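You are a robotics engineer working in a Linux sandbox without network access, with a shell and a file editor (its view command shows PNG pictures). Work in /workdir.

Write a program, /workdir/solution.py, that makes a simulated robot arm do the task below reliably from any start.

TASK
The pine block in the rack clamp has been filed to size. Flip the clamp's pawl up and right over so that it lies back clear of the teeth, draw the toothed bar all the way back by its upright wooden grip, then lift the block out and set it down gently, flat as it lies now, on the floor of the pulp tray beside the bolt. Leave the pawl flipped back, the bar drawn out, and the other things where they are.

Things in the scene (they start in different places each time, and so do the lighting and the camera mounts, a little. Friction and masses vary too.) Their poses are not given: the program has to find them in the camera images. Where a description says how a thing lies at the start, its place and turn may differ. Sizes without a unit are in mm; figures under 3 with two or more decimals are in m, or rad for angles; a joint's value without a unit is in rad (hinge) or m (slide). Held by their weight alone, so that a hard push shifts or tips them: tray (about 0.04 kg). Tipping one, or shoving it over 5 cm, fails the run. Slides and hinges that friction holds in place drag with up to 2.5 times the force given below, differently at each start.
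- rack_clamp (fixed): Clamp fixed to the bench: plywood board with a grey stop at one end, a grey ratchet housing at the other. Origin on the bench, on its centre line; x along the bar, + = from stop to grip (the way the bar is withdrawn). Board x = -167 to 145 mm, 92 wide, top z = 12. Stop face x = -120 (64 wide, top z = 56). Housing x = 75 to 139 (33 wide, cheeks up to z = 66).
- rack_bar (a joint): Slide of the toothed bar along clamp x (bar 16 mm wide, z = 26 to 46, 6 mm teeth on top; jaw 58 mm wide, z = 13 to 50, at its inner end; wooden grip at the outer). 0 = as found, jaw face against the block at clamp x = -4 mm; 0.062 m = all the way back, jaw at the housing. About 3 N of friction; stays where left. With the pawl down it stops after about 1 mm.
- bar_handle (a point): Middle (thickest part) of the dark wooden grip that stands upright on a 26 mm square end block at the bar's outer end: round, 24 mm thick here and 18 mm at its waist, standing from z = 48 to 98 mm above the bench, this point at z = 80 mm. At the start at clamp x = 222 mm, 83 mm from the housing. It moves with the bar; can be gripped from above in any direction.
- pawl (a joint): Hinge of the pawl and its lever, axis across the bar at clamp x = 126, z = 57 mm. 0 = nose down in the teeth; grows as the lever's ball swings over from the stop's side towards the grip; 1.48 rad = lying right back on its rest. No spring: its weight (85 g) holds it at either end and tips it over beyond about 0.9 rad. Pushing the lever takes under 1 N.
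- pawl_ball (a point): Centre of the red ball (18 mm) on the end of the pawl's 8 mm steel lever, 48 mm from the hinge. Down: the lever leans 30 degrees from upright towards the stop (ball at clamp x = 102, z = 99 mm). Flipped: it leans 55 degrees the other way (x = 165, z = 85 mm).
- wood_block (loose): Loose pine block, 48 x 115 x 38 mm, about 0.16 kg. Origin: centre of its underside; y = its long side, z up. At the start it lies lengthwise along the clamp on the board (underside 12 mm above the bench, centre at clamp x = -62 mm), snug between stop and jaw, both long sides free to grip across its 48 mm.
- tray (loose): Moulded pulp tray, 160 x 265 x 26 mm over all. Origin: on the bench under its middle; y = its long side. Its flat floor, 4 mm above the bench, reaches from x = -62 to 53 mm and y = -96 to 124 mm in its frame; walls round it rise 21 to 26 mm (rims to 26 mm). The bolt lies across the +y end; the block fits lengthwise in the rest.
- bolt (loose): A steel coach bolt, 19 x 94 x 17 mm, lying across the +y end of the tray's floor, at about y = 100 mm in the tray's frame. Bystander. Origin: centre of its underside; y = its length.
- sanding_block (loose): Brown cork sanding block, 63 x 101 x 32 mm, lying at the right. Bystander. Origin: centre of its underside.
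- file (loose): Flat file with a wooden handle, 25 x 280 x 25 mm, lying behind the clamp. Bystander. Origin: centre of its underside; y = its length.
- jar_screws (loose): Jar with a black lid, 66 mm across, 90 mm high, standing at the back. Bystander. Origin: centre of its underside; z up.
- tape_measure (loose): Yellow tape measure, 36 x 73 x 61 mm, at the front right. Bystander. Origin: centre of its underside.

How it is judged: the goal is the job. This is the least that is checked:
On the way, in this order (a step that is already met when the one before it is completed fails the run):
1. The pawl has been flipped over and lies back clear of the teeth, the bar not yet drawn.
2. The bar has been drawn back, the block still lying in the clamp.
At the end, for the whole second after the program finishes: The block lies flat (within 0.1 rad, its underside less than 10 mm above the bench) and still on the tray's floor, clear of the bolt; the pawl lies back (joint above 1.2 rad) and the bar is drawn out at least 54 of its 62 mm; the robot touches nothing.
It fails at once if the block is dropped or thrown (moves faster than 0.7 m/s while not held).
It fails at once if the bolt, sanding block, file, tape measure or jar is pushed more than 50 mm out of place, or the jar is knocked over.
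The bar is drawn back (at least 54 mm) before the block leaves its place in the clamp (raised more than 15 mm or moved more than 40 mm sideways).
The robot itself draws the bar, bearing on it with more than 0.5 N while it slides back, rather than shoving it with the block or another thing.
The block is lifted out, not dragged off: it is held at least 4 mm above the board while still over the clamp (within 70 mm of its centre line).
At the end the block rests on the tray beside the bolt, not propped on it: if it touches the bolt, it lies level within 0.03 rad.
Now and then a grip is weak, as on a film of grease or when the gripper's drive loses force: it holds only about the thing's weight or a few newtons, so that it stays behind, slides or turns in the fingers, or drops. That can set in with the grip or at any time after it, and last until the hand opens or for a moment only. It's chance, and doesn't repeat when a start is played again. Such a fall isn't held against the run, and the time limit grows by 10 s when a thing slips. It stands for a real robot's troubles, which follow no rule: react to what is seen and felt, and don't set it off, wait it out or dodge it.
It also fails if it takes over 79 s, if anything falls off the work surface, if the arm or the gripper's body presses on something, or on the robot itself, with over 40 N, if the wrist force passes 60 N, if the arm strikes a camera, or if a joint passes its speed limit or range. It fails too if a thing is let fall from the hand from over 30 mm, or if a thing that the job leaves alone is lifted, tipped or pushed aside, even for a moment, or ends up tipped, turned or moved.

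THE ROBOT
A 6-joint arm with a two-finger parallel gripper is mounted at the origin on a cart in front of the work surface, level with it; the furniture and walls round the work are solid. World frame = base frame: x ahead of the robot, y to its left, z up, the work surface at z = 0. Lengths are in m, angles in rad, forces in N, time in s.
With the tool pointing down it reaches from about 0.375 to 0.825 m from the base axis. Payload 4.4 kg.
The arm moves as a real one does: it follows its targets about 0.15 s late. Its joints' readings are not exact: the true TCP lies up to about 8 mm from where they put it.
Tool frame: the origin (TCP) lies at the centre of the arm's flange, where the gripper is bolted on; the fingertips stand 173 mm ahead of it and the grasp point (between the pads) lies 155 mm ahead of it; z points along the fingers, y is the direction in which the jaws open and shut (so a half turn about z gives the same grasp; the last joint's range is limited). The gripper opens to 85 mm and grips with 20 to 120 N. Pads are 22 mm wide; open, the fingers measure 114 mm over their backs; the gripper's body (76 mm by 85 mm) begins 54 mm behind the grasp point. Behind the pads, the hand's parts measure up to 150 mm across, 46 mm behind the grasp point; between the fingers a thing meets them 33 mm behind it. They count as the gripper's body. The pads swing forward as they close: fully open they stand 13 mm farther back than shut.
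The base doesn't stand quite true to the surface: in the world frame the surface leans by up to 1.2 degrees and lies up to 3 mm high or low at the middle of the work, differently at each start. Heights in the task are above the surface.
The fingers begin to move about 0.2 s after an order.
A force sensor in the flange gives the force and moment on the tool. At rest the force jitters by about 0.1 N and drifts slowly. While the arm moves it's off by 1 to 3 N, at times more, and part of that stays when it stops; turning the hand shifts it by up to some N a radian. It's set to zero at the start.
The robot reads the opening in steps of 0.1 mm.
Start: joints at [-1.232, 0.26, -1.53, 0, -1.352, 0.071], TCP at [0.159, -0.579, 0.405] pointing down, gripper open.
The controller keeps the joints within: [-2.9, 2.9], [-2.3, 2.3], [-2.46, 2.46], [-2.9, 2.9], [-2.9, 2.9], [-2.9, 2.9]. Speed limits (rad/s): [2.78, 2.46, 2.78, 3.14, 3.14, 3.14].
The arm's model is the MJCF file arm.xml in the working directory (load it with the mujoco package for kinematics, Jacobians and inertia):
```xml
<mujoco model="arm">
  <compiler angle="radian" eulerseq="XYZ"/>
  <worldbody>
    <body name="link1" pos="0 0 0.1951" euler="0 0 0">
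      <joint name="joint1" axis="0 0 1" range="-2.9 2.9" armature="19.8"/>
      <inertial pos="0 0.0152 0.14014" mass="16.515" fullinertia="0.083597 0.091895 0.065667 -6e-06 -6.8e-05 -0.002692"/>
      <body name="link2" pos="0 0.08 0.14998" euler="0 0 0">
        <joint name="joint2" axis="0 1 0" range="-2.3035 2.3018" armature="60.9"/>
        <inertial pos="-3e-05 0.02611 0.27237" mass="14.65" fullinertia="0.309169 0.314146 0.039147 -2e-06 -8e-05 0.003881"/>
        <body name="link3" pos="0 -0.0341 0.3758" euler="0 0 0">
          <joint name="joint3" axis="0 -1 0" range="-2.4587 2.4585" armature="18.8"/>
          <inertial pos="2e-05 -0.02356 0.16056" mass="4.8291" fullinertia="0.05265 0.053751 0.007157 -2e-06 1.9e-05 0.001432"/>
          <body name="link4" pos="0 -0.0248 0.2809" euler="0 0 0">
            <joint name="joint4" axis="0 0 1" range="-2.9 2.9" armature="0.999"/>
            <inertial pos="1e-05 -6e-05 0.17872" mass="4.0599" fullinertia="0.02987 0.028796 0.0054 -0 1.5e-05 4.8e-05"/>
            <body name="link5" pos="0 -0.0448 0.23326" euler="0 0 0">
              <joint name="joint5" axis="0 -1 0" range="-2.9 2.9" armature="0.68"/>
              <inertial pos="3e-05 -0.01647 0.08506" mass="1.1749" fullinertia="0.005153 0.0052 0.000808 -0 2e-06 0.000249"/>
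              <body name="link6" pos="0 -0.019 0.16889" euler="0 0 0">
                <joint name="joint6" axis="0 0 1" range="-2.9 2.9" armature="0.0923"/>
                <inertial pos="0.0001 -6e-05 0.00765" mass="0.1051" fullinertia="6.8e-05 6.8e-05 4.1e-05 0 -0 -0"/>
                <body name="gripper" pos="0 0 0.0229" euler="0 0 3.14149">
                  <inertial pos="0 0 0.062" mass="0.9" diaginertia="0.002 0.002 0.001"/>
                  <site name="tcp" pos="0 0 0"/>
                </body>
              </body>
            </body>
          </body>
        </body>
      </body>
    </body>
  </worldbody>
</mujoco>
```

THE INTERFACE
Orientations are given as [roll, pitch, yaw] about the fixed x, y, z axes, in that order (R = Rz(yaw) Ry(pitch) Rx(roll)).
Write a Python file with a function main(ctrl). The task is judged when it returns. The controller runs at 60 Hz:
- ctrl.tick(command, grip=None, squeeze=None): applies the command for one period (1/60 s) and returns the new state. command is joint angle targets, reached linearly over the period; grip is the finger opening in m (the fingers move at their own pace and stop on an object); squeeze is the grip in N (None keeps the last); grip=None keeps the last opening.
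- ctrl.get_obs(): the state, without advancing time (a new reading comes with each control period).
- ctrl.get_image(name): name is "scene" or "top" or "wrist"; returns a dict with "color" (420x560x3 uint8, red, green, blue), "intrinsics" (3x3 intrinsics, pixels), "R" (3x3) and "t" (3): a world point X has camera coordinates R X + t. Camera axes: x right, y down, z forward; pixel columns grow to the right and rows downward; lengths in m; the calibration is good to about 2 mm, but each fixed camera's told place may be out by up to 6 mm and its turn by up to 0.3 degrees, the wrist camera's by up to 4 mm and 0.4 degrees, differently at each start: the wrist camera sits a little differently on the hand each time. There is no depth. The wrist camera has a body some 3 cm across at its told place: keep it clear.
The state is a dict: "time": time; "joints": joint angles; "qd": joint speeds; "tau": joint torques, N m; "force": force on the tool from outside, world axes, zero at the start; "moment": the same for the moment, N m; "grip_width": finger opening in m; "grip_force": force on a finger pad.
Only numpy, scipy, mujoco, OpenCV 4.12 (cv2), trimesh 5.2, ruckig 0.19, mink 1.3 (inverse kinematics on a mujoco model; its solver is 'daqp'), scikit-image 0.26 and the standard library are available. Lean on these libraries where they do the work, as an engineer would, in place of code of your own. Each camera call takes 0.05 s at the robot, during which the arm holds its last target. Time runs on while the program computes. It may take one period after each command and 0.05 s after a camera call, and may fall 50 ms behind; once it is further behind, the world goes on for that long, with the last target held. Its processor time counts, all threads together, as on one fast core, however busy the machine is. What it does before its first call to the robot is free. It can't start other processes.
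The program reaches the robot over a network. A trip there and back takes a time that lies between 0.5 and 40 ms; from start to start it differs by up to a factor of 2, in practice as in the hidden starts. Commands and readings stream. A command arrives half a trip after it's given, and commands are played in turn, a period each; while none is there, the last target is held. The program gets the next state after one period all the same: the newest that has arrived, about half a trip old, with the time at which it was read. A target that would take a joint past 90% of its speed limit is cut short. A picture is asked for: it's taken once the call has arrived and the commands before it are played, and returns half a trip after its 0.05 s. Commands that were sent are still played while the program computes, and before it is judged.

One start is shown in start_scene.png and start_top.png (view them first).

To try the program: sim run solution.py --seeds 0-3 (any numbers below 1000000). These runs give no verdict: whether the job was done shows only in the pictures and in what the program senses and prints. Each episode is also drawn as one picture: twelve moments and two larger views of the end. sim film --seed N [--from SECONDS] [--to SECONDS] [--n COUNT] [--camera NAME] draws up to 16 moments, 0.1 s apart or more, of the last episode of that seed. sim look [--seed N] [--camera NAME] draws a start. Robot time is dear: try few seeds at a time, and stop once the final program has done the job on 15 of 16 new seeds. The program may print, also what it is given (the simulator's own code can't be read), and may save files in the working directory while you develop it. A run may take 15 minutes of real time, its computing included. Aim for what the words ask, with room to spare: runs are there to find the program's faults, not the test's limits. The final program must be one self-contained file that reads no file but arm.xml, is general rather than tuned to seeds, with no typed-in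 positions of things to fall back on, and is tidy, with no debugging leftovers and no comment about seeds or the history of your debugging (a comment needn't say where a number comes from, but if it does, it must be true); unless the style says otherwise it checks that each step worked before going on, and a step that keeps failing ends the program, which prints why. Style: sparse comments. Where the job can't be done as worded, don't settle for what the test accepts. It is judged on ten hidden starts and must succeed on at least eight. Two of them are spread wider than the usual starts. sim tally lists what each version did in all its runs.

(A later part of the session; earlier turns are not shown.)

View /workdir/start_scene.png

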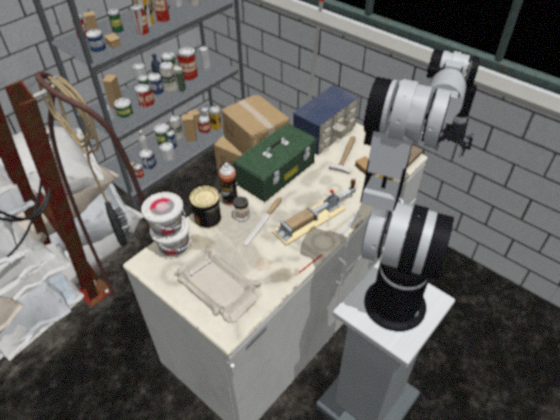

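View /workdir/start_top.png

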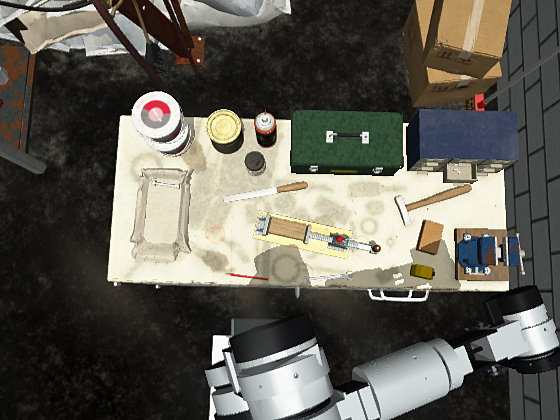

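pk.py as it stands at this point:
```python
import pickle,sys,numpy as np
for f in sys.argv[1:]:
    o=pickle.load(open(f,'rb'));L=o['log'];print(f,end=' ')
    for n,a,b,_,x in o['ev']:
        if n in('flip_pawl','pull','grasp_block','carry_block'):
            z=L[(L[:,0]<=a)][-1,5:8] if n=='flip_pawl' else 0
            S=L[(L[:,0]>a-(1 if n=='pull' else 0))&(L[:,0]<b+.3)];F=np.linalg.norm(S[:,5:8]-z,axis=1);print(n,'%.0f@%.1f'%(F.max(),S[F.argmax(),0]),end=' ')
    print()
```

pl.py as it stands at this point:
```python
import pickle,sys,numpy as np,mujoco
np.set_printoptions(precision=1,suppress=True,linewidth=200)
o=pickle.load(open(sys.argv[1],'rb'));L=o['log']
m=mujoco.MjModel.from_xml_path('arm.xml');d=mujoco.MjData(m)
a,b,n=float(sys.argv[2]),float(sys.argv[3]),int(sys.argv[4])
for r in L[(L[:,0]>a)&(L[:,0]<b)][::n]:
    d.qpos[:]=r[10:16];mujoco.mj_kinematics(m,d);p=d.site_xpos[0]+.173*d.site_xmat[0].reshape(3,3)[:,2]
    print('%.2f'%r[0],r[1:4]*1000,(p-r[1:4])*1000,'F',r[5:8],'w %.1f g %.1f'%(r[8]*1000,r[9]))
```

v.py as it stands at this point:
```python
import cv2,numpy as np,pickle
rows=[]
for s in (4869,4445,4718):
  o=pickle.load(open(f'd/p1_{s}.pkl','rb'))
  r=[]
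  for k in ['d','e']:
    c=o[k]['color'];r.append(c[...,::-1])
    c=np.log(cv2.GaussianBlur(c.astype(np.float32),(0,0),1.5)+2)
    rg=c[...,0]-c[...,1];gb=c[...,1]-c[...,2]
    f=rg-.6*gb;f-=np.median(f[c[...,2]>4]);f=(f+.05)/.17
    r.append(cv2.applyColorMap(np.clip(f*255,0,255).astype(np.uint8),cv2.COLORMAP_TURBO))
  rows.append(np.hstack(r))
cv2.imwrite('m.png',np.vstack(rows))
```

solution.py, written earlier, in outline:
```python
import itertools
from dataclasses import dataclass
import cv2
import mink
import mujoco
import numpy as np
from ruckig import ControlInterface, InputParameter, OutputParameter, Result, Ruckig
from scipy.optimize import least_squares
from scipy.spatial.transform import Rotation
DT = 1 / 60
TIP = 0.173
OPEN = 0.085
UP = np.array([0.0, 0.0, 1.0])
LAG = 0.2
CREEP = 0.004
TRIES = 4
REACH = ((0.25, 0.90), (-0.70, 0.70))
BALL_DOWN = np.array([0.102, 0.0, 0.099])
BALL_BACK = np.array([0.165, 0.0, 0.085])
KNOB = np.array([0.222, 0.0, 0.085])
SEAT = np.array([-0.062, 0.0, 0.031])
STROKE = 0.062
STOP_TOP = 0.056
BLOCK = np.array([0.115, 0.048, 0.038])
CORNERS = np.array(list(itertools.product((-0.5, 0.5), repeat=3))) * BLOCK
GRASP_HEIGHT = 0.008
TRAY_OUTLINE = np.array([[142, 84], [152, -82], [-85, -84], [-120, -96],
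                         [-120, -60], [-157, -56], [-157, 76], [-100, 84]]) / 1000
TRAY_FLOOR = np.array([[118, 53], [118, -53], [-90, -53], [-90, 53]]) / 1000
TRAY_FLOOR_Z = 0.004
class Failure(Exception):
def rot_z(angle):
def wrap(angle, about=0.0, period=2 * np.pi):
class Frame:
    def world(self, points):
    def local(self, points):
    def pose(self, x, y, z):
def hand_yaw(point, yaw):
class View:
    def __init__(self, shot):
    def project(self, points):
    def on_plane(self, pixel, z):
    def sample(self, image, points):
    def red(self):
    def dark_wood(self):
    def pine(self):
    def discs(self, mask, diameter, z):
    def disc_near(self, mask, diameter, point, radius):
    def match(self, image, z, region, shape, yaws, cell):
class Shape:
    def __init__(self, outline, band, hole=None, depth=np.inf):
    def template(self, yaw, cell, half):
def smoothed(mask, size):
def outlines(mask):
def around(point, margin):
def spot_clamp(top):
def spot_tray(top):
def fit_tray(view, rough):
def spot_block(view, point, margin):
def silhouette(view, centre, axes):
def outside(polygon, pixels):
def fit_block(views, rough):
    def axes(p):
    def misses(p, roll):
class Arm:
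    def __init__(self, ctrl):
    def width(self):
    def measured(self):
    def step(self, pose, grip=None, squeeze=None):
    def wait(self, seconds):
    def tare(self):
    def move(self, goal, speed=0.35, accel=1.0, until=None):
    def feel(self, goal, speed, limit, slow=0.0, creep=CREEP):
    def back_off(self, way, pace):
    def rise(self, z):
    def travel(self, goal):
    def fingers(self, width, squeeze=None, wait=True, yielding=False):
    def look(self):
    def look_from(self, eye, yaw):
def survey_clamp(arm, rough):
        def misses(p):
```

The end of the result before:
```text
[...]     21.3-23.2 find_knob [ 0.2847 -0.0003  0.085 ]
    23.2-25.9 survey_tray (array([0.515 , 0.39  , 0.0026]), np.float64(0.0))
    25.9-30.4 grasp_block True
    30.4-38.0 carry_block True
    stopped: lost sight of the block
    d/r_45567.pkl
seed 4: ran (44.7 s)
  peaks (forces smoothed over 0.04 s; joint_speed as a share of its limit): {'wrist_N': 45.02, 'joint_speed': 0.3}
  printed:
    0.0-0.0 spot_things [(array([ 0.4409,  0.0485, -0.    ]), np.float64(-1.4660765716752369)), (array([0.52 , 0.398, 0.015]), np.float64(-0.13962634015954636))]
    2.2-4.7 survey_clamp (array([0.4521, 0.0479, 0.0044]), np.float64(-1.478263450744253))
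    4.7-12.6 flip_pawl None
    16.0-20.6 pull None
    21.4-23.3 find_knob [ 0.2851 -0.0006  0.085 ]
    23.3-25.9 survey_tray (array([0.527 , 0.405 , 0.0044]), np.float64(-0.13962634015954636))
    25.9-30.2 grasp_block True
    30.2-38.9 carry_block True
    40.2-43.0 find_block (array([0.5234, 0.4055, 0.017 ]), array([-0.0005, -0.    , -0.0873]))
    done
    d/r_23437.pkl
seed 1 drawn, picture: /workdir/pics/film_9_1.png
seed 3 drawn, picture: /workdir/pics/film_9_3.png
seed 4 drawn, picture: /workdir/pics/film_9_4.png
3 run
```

```bash
cd /workdir; python pk.py d/r_28108.pkl d/r_45567.pkl d/r_23437.pkl; python pl.py d/r_28108.pkl 15.3 21 6;python pl.py d/r_28108.pkl 37.8 39.5 3
cat > iv.py <<'E'
import pickle,sys,numpy as np,cv2
from solution import *
rows=[]
for f in sys.argv[2:]:
    o=pickle.load(open(f,'rb'))
    for t,n,im in o['ims']:
        if t>=float(sys.argv[1]):
            I=im['color'][...,::-1].copy();cv2.drawContours(I,outlines(View(im).pine()),-1,(0,255,0));cv2.putText(I,'%s %.1f'%(f,t),(5,20),0,.6,(0,255,255),2);rows.append(I)
while len(rows)%4: rows.append(rows[0]*0)
cv2.imwrite('m.png',np.vstack([np.hstack(rows[i:i+4]) for i in range(0,len(rows),4)]))
E
python iv.py 25 d/r_28108.pkl d/r_45567.pkl
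```

View /workdir/m.png

```text
d/r_28108.pkl flip_pawl 3@8.1 pull 53@15.9 grasp_block 30@30.2 carry_block 22@31.0 
d/r_45567.pkl flip_pawl 2@10.4 pull 38@17.0 grasp_block 30@30.3 carry_block 27@31.1 
d/r_23437.pkl flip_pawl 3@8.2 pull 46@17.3 grasp_block 29@30.1 carry_block 13@30.8 
15.31 [ 548.9 -323.3   67.8] [ 0.   0.1 -0.2] F [ 0.  -0.   0.4] w 60.0 g 0.0
15.41 [ 548.9 -323.3   67.8] [ 0.   0.1 -0.2] F [-0.1 -0.3  0.2] w 52.9 g 0.0
15.51 [ 548.9 -323.3   67.8] [ 0.   0.1 -0.2] F [-0.2  0.2  0.5] w 38.0 g 0.0
15.61 [ 548.8 -323.3   67.8] [-0.7 -0.5 -0.2] F [-35.7  -2.9  18.3] w 26.4 g 18.3
15.71 [ 548.3 -323.4   67.8] [-1.1 -0.9 -0.5] F [-35.5  -3.6  33.7] w 24.6 g 17.7
15.81 [ 547.7 -323.6   67.8] [-0.7 -1.  -0.6] F [-34.9  -2.4  36. ] w 24.2 g 17.7
15.91 [ 547.1 -323.7   67.8] [-0.6 -1.  -0.9] F [-34.5  -5.   37.2] w 23.1 g 17.7
16.01 [ 546.6 -323.8   67.8] [-0.5 -0.9 -1.2] F [-19.4  -5.   38.5] w 22.8 g 17.7
16.11 [ 546.2 -323.9   67.8] [-0.3 -0.9 -1.3] F [-15.   -5.8  37.9] w 22.8 g 17.8
16.21 [ 546.  -324.    67.8] [-0.2 -0.8 -1.4] F [-8.7 -6.5 38.9] w 22.7 g 17.8
16.31 [ 545.9 -324.    67.8] [-0.2 -0.8 -1.4] F [-6.3 -6.  39.5] w 22.7 g 17.7
16.41 [ 545.9 -324.    67.8] [-0.1 -0.8 -1.6] F [-7.3 -4.5 39.6] w 22.7 g 18.0
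16.51 [ 545.9 -324.    67.8] [-0.2 -0.8 -1.5] F [-6.3 -5.  33.7] w 22.7 g 17.9
16.61 [ 545.9 -324.    67.8] [-0.2 -0.8 -1.5] F [-5.7 -5.2 31.8] w 22.7 g 18.0
16.71 [ 545.9 -324.    67.8] [-0.2 -0.7 -1.5] F [-5.4 -5.1 31.9] w 22.7 g 18.1
16.81 [ 546.  -324.4   67.8] [-0.3 -0.4 -1.5] F [-5.6 -4.9 32.4] w 22.7 g 18.1
16.91 [ 546.2 -325.1   67.8] [-0.4  0.4 -1.5] F [-5.7 -5.3 32. ] w 22.7 g 18.1
17.01 [ 546.4 -326.3   67.8] [-0.8  1.4 -1.5] F [-1.8  4.3 32. ] w 22.7 g 18.0
17.11 [ 546.9 -327.8   67.8] [-1.3  2.6 -1.5] F [ 5.3  6.3 30.6] w 22.7 g 18.1
17.21 [ 547.6 -329.6   67.8] [-2.2  4.  -1.5] F [15.9  9.6 27.8] w 22.7 g 18.8
17.31 [ 548.5 -331.8   67.7] [-2.9  5.3 -1.1] F [16.2  9.4 10.9] w 22.6 g 19.0
17.41 [ 549.5 -334.2   67.4] [-3.2  5.6 -0.8] F [ 8.2  7.7 15.2] w 22.6 g 19.4
17.51 [ 550.2 -336.6   67.2] [-2.9  5.1 -0.9] F [-6.7  4.2 30.6] w 22.6 g 20.3
17.61 [ 550.8 -339.    67.2] [-2.6  4.3 -1.1] F [-13.2   3.2  41.2] w 22.6 g 21.1
17.71 [ 551.3 -341.4   67.3] [-2.5  4.  -1.1] F [-12.6   3.2  37.7] w 22.6 g 21.0
17.81 [ 551.8 -343.9   67.3] [-2.5  4.  -1.2] F [-11.9   3.2  37.6] w 22.6 g 20.9
17.91 [ 552.4 -346.3   67.4] [-2.5  4.1 -1.2] F [-11.1   3.3  35.5] w 22.6 g 20.8
18.01 [ 552.9 -348.8   67.4] [-2.6  4.1 -1.2] F [-11.2   3.4  34.8] w 22.6 g 20.7
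18.11 [ 553.5 -351.2   67.4] [-2.6  4.1 -1.2] F [-10.8   3.4  35.1] w 22.6 g 20.7
18.21 [ 554.  -353.6   67.4] [-2.6  4.1 -1.2] F [-11.4   3.2  34.9] w 22.6 g 20.7
18.31 [ 554.6 -356.1   67.4] [-2.6  4.1 -1.2] F [-11.1   2.9  35. ] w 22.6 g 20.7
18.41 [ 555.1 -358.5   67.4] [-2.6  4.1 -1.1] F [-11.2   2.7  35.1] w 22.6 g 20.7
18.51 [ 555.7 -361.    67.4] [-2.5  4.1 -1.2] F [-11.8   3.1  35. ] w 22.6 g 20.7
18.61 [ 556.2 -363.4   67.4] [-2.5  4.1 -1.1] F [-11.3   3.4  34.6] w 22.6 g 20.7
18.71 [ 556.8 -365.8   67.4] [-2.5  4.1 -1.1] F [-11.4   2.5  34.7] w 22.6 g 20.7
18.81 [ 557.3 -368.3   67.4] [-2.5  4.1 -1.1] F [-11.2   3.1  34.5] w 22.6 g 20.7
18.91 [ 557.8 -370.7   67.4] [-2.5  4.1 -1.1] F [-11.2   2.7  34.5] w 22.6 g 20.7
19.01 [ 558.4 -373.2   67.4] [-2.5  4.1 -1.1] F [-11.6   2.8  34.8] w 22.6 g 20.7
19.11 [ 558.9 -375.6   67.4] [-2.5  4.1 -1.1] F [-11.9   2.7  34.4] w 22.6 g 20.7
19.21 [ 559.4 -377.7   67.4] [-2.4  3.8 -1.1] F [-11.7   3.   34.6] w 22.6 g 20.7
19.31 [ 559.8 -379.5   67.4] [-2.3  3.2 -1.1] F [-11.2   2.6  35.4] w 22.6 g 20.8
19.41 [ 560.1 -380.8   67.4] [-2.1  2.6 -1.1] F [-11.8   2.8  36.1] w 22.6 g 20.8
19.51 [ 560.3 -381.8   67.4] [-1.9  1.9 -1.1] F [-11.8   2.8  36.3] w 22.6 g 20.8
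19.61 [ 560.4 -382.3   67.4] [-1.8  1.3 -1.2] F [-12.1   2.7  35.8] w 22.6 g 20.8
19.71 [ 560.4 -382.7   67.5] [-1.7  0.9 -1.2] F [-12.    2.7  35.4] w 22.6 g 20.8
19.81 [ 560.5 -383.1   67.5] [-1.6  0.9 -1.1] F [-11.3   2.5  34.4] w 22.6 g 20.7
19.91 [ 560.6 -383.5   67.5] [-1.6  0.9 -1.1] F [-10.8   2.8  32.9] w 22.6 g 20.6
20.01 [ 560.6 -383.9   67.5] [-1.7  0.9 -1.1] F [-10.6   3.3  32.7] w 22.6 g 20.6
20.11 [ 560.7 -384.3   67.5] [-1.6  0.9 -1.1] F [-10.7   3.2  32.9] w 22.6 g 20.6
20.21 [ 560.8 -384.7   67.5] [-1.6  0.9 -1.1] F [-10.8   3.1  33.1] w 22.6 g 20.6
20.31 [ 560.9 -385.1   67.5] [-1.6  0.9 -1.1] F [-10.7   3.1  32.8] w 22.6 g 20.6
20.41 [ 561.  -385.5   67.5] [-1.6  0.9 -1.1] F [-10.5   3.2  32.8] w 22.6 g 20.6
20.51 [ 561.1 -385.9   67.5] [-1.7  1.  -1.1] F [-9.8  6.9 33.2] w 22.6 g 20.5
20.61 [ 560.8 -384.6   67.5] [-1.4 -0.3 -1.2] F [-10.5   9.2  36. ] w 22.6 g 20.7
20.71 [ 560.8 -384.6   67.5] [-1.4 -0.3 -1.2] F [-10.1   9.2  35.9] w 22.6 g 20.7
20.81 [ 560.8 -384.6   67.5] [-1.4 -0.3 -1.4] F [ 0.4 -0.3  1.3] w 29.8 g 0.0
20.91 [ 560.8 -384.6   67.5] [-1.5 -0.2 -1.7] F [-0.1 -0.1  0.1] w 44.7 g 0.0
37.81 [512.  273.   21.6] [-0.1  0.2  0.6] F [ 2.2  6.8 -1.1] w 47.6 g 26.1
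37.86 [512.  273.   21.4] [-0.1  0.2  0.6] F [ 2.   6.9 -1.3] w 47.6 g 26.1
37.91 [512.  273.   21.2] [-0.1  0.2  0.6] F [ 2.   6.8 -1.2] w 47.6 g 26.1
37.96 [512. 273.  21.] [-0.1  0.2  0.6] F [ 1.8  6.7 -1.1] w 47.6 g 26.1
38.01 [512.  273.   20.8] [-0.1  0.2  0.6] F [ 2.1  6.6 -1.5] w 47.6 g 26.1
38.06 [512.  273.   20.6] [-0.1  0.2  0.6] F [ 2.   6.9 -1.6] w 47.6 g 26.1
38.11 [512.  273.   20.4] [-0.1  0.2  0.6] F [ 1.8  6.7 -1.4] w 47.6 g 26.1
38.16 [512.  273.   20.2] [-0.1  0.2  0.6] F [ 1.7  6.7 -1.4] w 47.6 g 26.1
38.21 [512. 273.  20.] [-0.1  0.2  0.6] F [ 2.1  6.5 -1.3] w 47.6 g 26.1
38.26 [512.  273.   19.8] [-0.1  0.2  0.6] F [ 2.1  6.6 -1.4] w 47.6 g 26.1
38.31 [512.  273.   19.6] [-0.1  0.2  0.6] F [ 2.4  6.2 -1.3] w 47.6 g 26.1
38.36 [512.  273.   19.4] [-0.1  0.2  0.6] F [ 2.2  6.6 -1. ] w 47.6 g 26.1
38.41 [512.  273.   19.2] [-0.1  0.2  0.6] F [ 2.3  6.6 -1.2] w 47.6 g 26.1
38.46 [512. 273.  19.] [-0.1  0.2  0.6] F [ 2.1  6.7 -1. ] w 47.6 g 26.1
38.51 [512.  273.   18.8] [-0.1  0.2  0.6] F [ 2.2  6.4 -1.6] w 47.6 g 26.1
38.56 [512.  273.   18.6] [-0.1  0.2  0.6] F [ 2.1  7.  -1.4] w 47.6 g 26.1
38.61 [512.  273.   18.4] [-0.1  0.2  0.6] F [ 2.2  6.7 -1.3] w 47.6 g 26.1
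38.66 [512.  273.   18.2] [-0.1  0.2  0.6] F [ 1.9  6.7 -1.2] w 47.6 g 26.1
38.71 [512. 273.  18.] [-0.1  0.2  0.6] F [ 2.   6.7 -1.6] w 47.6 g 26.1
38.76 [512.  273.   17.8] [-0.1  0.2  0.6] F [ 2.3  6.5 -0.2] w 47.6 g 26.1
38.81 [512.  273.   17.6] [-0.1  0.2  0.6] F [2.9 5.8 1.8] w 47.6 g 26.4
38.86 [512.  273.   18.8] [-0.   0.3 -0.8] F [3.2 5.4 4.5] w 47.6 g 26.8
38.91 [512.  273.   18.8] [ 0.   0.3 -0.8] F [4.2 5.5 7.1] w 47.6 g 27.1
38.96 [512.  273.   18.8] [ 0.   0.3 -0.8] F [4.5 5.2 6.9] w 47.6 g 27.1
39.01 [512.  273.   18.8] [ 0.   0.3 -0.8] F [3.9 5.4 7.2] w 47.6 g 27.1
39.06 [512.  273.   18.8] [ 0.   0.3 -0.8] F [4.1 5.1 7. ] w 47.6 g 27.1
39.11 [512.  273.   18.8] [-0.   0.3 -0.9] F [2.4 6.6 1.2] w 52.3 g 0.0
39.16 [512.  273.   18.8] [-0.   0.3 -0.9] F [2.  6.9 0.7] w 59.6 g 0.0
39.21 [512.  273.   18.8] [-0.   0.3 -0.9] F [2.1 6.7 0.7] w 65.5 g 0.0
39.26 [512.  273.   18.8] [-0.   0.3 -0.9] F [2.3 7.  0.7] w 66.0 g 0.0
39.31 [512.  273.   18.8] [-0.   0.3 -0.9] F [2.2 6.7 0.6] w 66.0 g 0.0
39.36 [512.  273.   18.8] [-0.   0.3 -0.9] F [1.9 6.8 0.6] w 66.0 g 0.0
39.41 [512.  273.   18.9] [ 0.   0.2 -0.9] F [1.8 6.7 0.7] w 66.0 g 0.0
39.46 [512.  273.   19.6] [ 0.1 -0.  -1.7] F [1.8 6.7 0.5] w 66.0 g 0.0
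```

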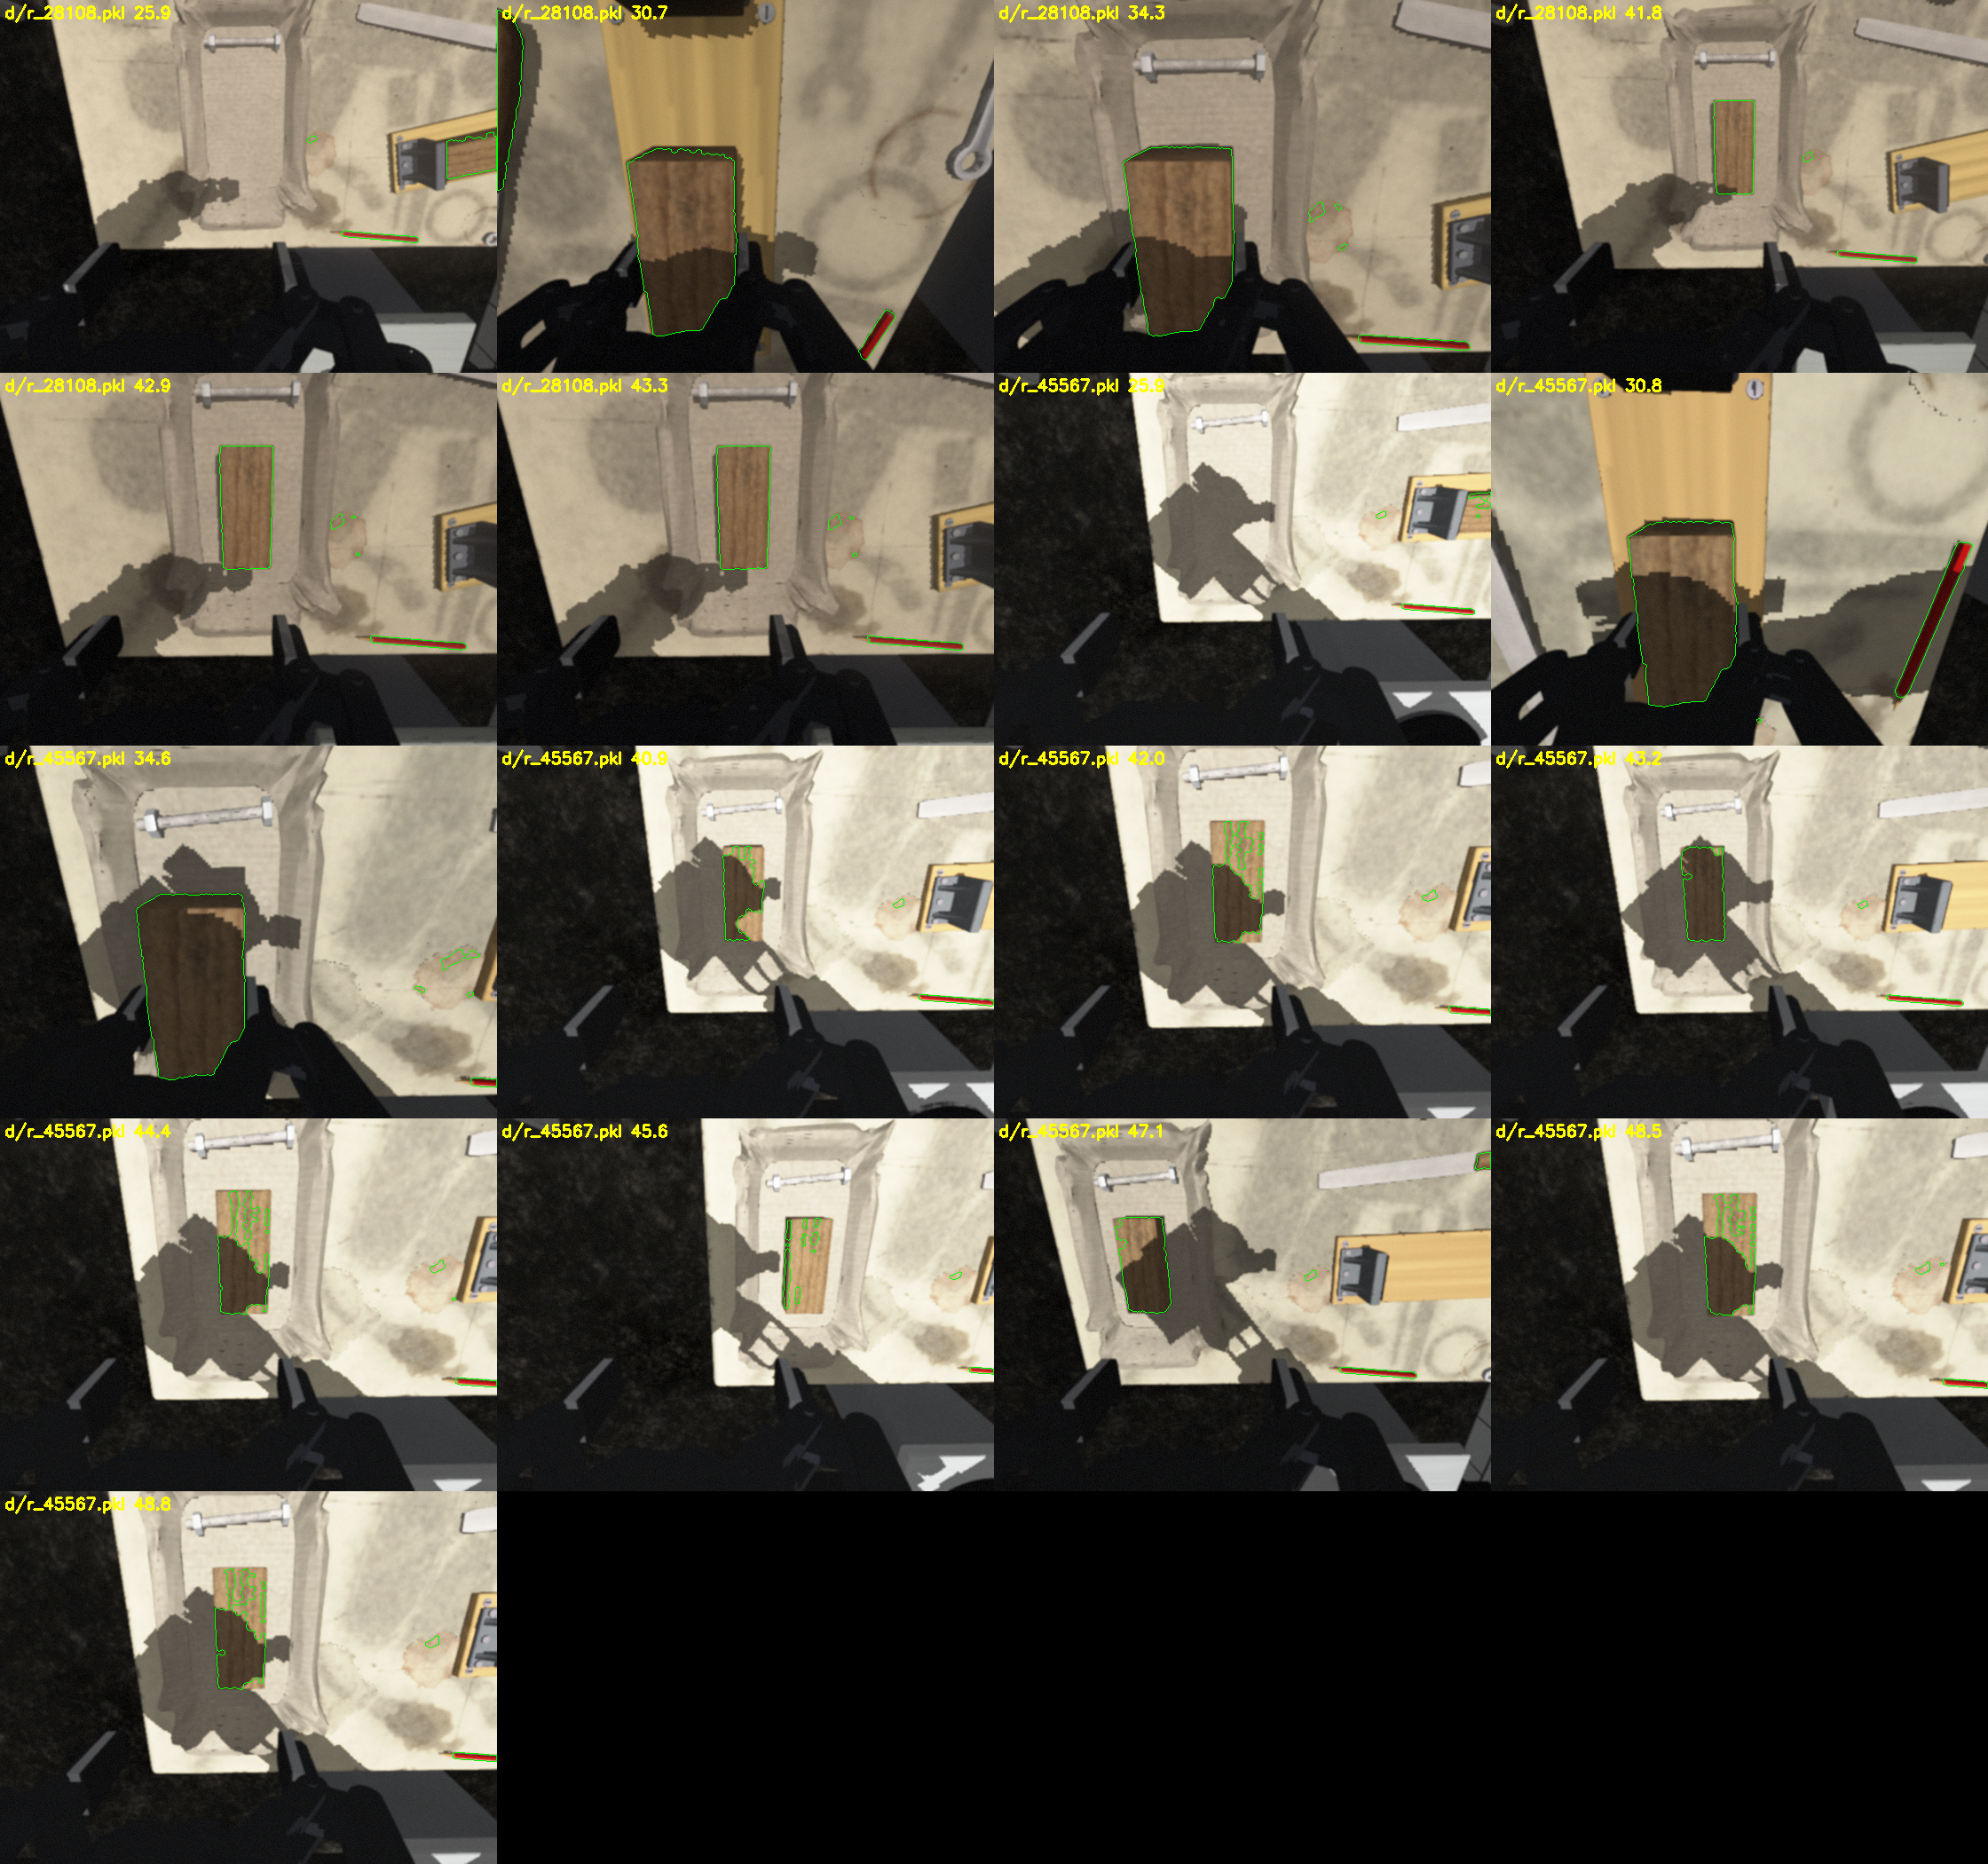

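```bash
cd /workdir; cat > v.py <<'E'
import cv2,numpy as np,pickle
from solution import *
np.set_printoptions(precision=3,suppress=True)
o=pickle.load(open('d/r_45567.pkl','rb'))
for t,n,im in o['ims']:
    if n=='top':continue
    c=View(im).rgb;L=np.log(c+2);rg=L[...,0]-L[...,1];gb=L[...,1]-L[...,2]
    print('%.1f'%t,end=' ')
    for lo,hi in((60,100),(100,150),(150,190),(190,220),(220,240),(240,256)):
        b=(c[...,0]>lo)&(c[...,0]<=hi);print('(%d%% %.3f %.3f)'%(b.mean()*100,np.median(rg[b]),np.median(gb[b])),end=' ')
    print()
im=[i for t,n,i in o['ims'] if abs(t-45.6)<.1][0];c=View(im).rgb[130:200,340:365].reshape(-1,3).mean(0);print(c,-np.diff(np.log(c+2)))
im=[i for t,n,i in o['ims'] if abs(t-34.6)<.1][0];c=View(im).rgb[220:300,190:260].reshape(-1,3).mean(0);print(c,-np.diff(np.log(c+2)))
im=[i for t,n,i in o['ims'] if abs(t-30.8)<.1][0];c=View(im).rgb[50:150,170:280].reshape(-1,3).mean(0);print(c,-np.diff(np.log(c+2)))
o=pickle.load(open('d/p1_4869.pkl','rb'))
cv2.imwrite('m.png',np.hstack([cv2.resize(o['top']['color'][80:200,270:420,::-1],None,fx=5,fy=5),cv2.resize(o['scene']['color'][100:220,200:350,::-1],None,fx=5,fy=5)]))
E
python v.py
```

View /workdir/m.png

```text
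0.0 (10% -0.014 -0.003) (11% 0.001 0.040) (1% 0.061 0.142) (1% 0.044 0.129) (2% 0.027 0.109) (6% 0.015 0.064) 
3.3 (15% 0.054 0.153) (3% 0.051 0.146) (16% 0.047 0.139) (22% 0.043 0.137) (0% -0.002 -0.001) (0% nan nan) 
4.6 (14% 0.054 0.147) (5% 0.051 0.140) (17% 0.047 0.135) (19% 0.042 0.133) (4% 0.040 0.132) (0% nan nan) 
12.6 (15% 0.054 0.152) (4% 0.057 0.149) (17% 0.047 0.139) (20% 0.043 0.136) (0% -0.000 0.001) (0% -0.001 -0.001) 
23.2 (13% 0.053 0.150) (3% 0.051 0.144) (17% 0.047 0.141) (21% 0.043 0.138) (0% -0.002 -0.000) (0% nan nan) 
25.9 (5% -0.013 -0.013) (6% 0.060 0.122) (3% 0.057 0.116) (11% 0.044 0.113) (15% 0.029 0.103) (9% 0.016 0.065) 
30.8 (12% 0.055 0.154) (3% 0.205 0.307) (24% 0.047 0.138) (31% 0.045 0.140) (0% 0.180 0.411) (0% nan nan) 
34.6 (11% 0.073 0.156) (6% 0.064 0.125) (28% 0.050 0.128) (17% 0.045 0.129) (5% 0.038 0.127) (0% -0.001 0.004) 
40.9 (6% -0.003 0.005) (5% 0.059 0.123) (3% 0.057 0.117) (12% 0.045 0.113) (14% 0.030 0.103) (10% 0.016 0.065) 
42.0 (8% 0.063 0.122) (4% 0.055 0.142) (6% 0.059 0.119) (16% 0.046 0.117) (14% 0.031 0.100) (6% 0.018 0.075) 
43.2 (8% 0.064 0.121) (2% 0.052 0.137) (5% 0.058 0.117) (17% 0.045 0.117) (14% 0.028 0.101) (7% 0.019 0.078) 
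44.4 (8% 0.063 0.122) (4% 0.055 0.141) (6% 0.059 0.119) (16% 0.046 0.117) (14% 0.031 0.100) (6% 0.018 0.075) 
45.6 (4% -0.009 -0.001) (4% 0.053 0.137) (3% 0.058 0.118) (11% 0.050 0.114) (12% 0.030 0.101) (7% 0.016 0.064) 
47.1 (9% 0.056 0.127) (3% 0.061 0.128) (21% 0.050 0.126) (16% 0.044 0.127) (12% 0.038 0.127) (0% 0.000 0.003) 
48.5 (9% 0.064 0.122) (3% 0.053 0.145) (7% 0.059 0.119) (17% 0.046 0.118) (15% 0.031 0.101) (5% 0.019 0.078) 
48.8 (8% 0.063 0.122) (3% 0.053 0.144) (6% 0.059 0.119) (17% 0.046 0.118) (14% 0.031 0.100) (5% 0.019 0.077) 
[196.619 160.949 117.192] [0.198 0.313]
[59.8   47.855 34.791] [0.215 0.304]
[212.259 175.958 115.141] [0.186 0.418]
numpy/_core/fromnumeric.py:3860: RuntimeWarning: Mean of empty slice.
  return _methods._mean(a, axis=axis, dtype=dtype,
numpy/_core/_methods.py:144: RuntimeWarning: invalid value encountered in divide
  ret = ret.dtype.type(ret / rcount)
```

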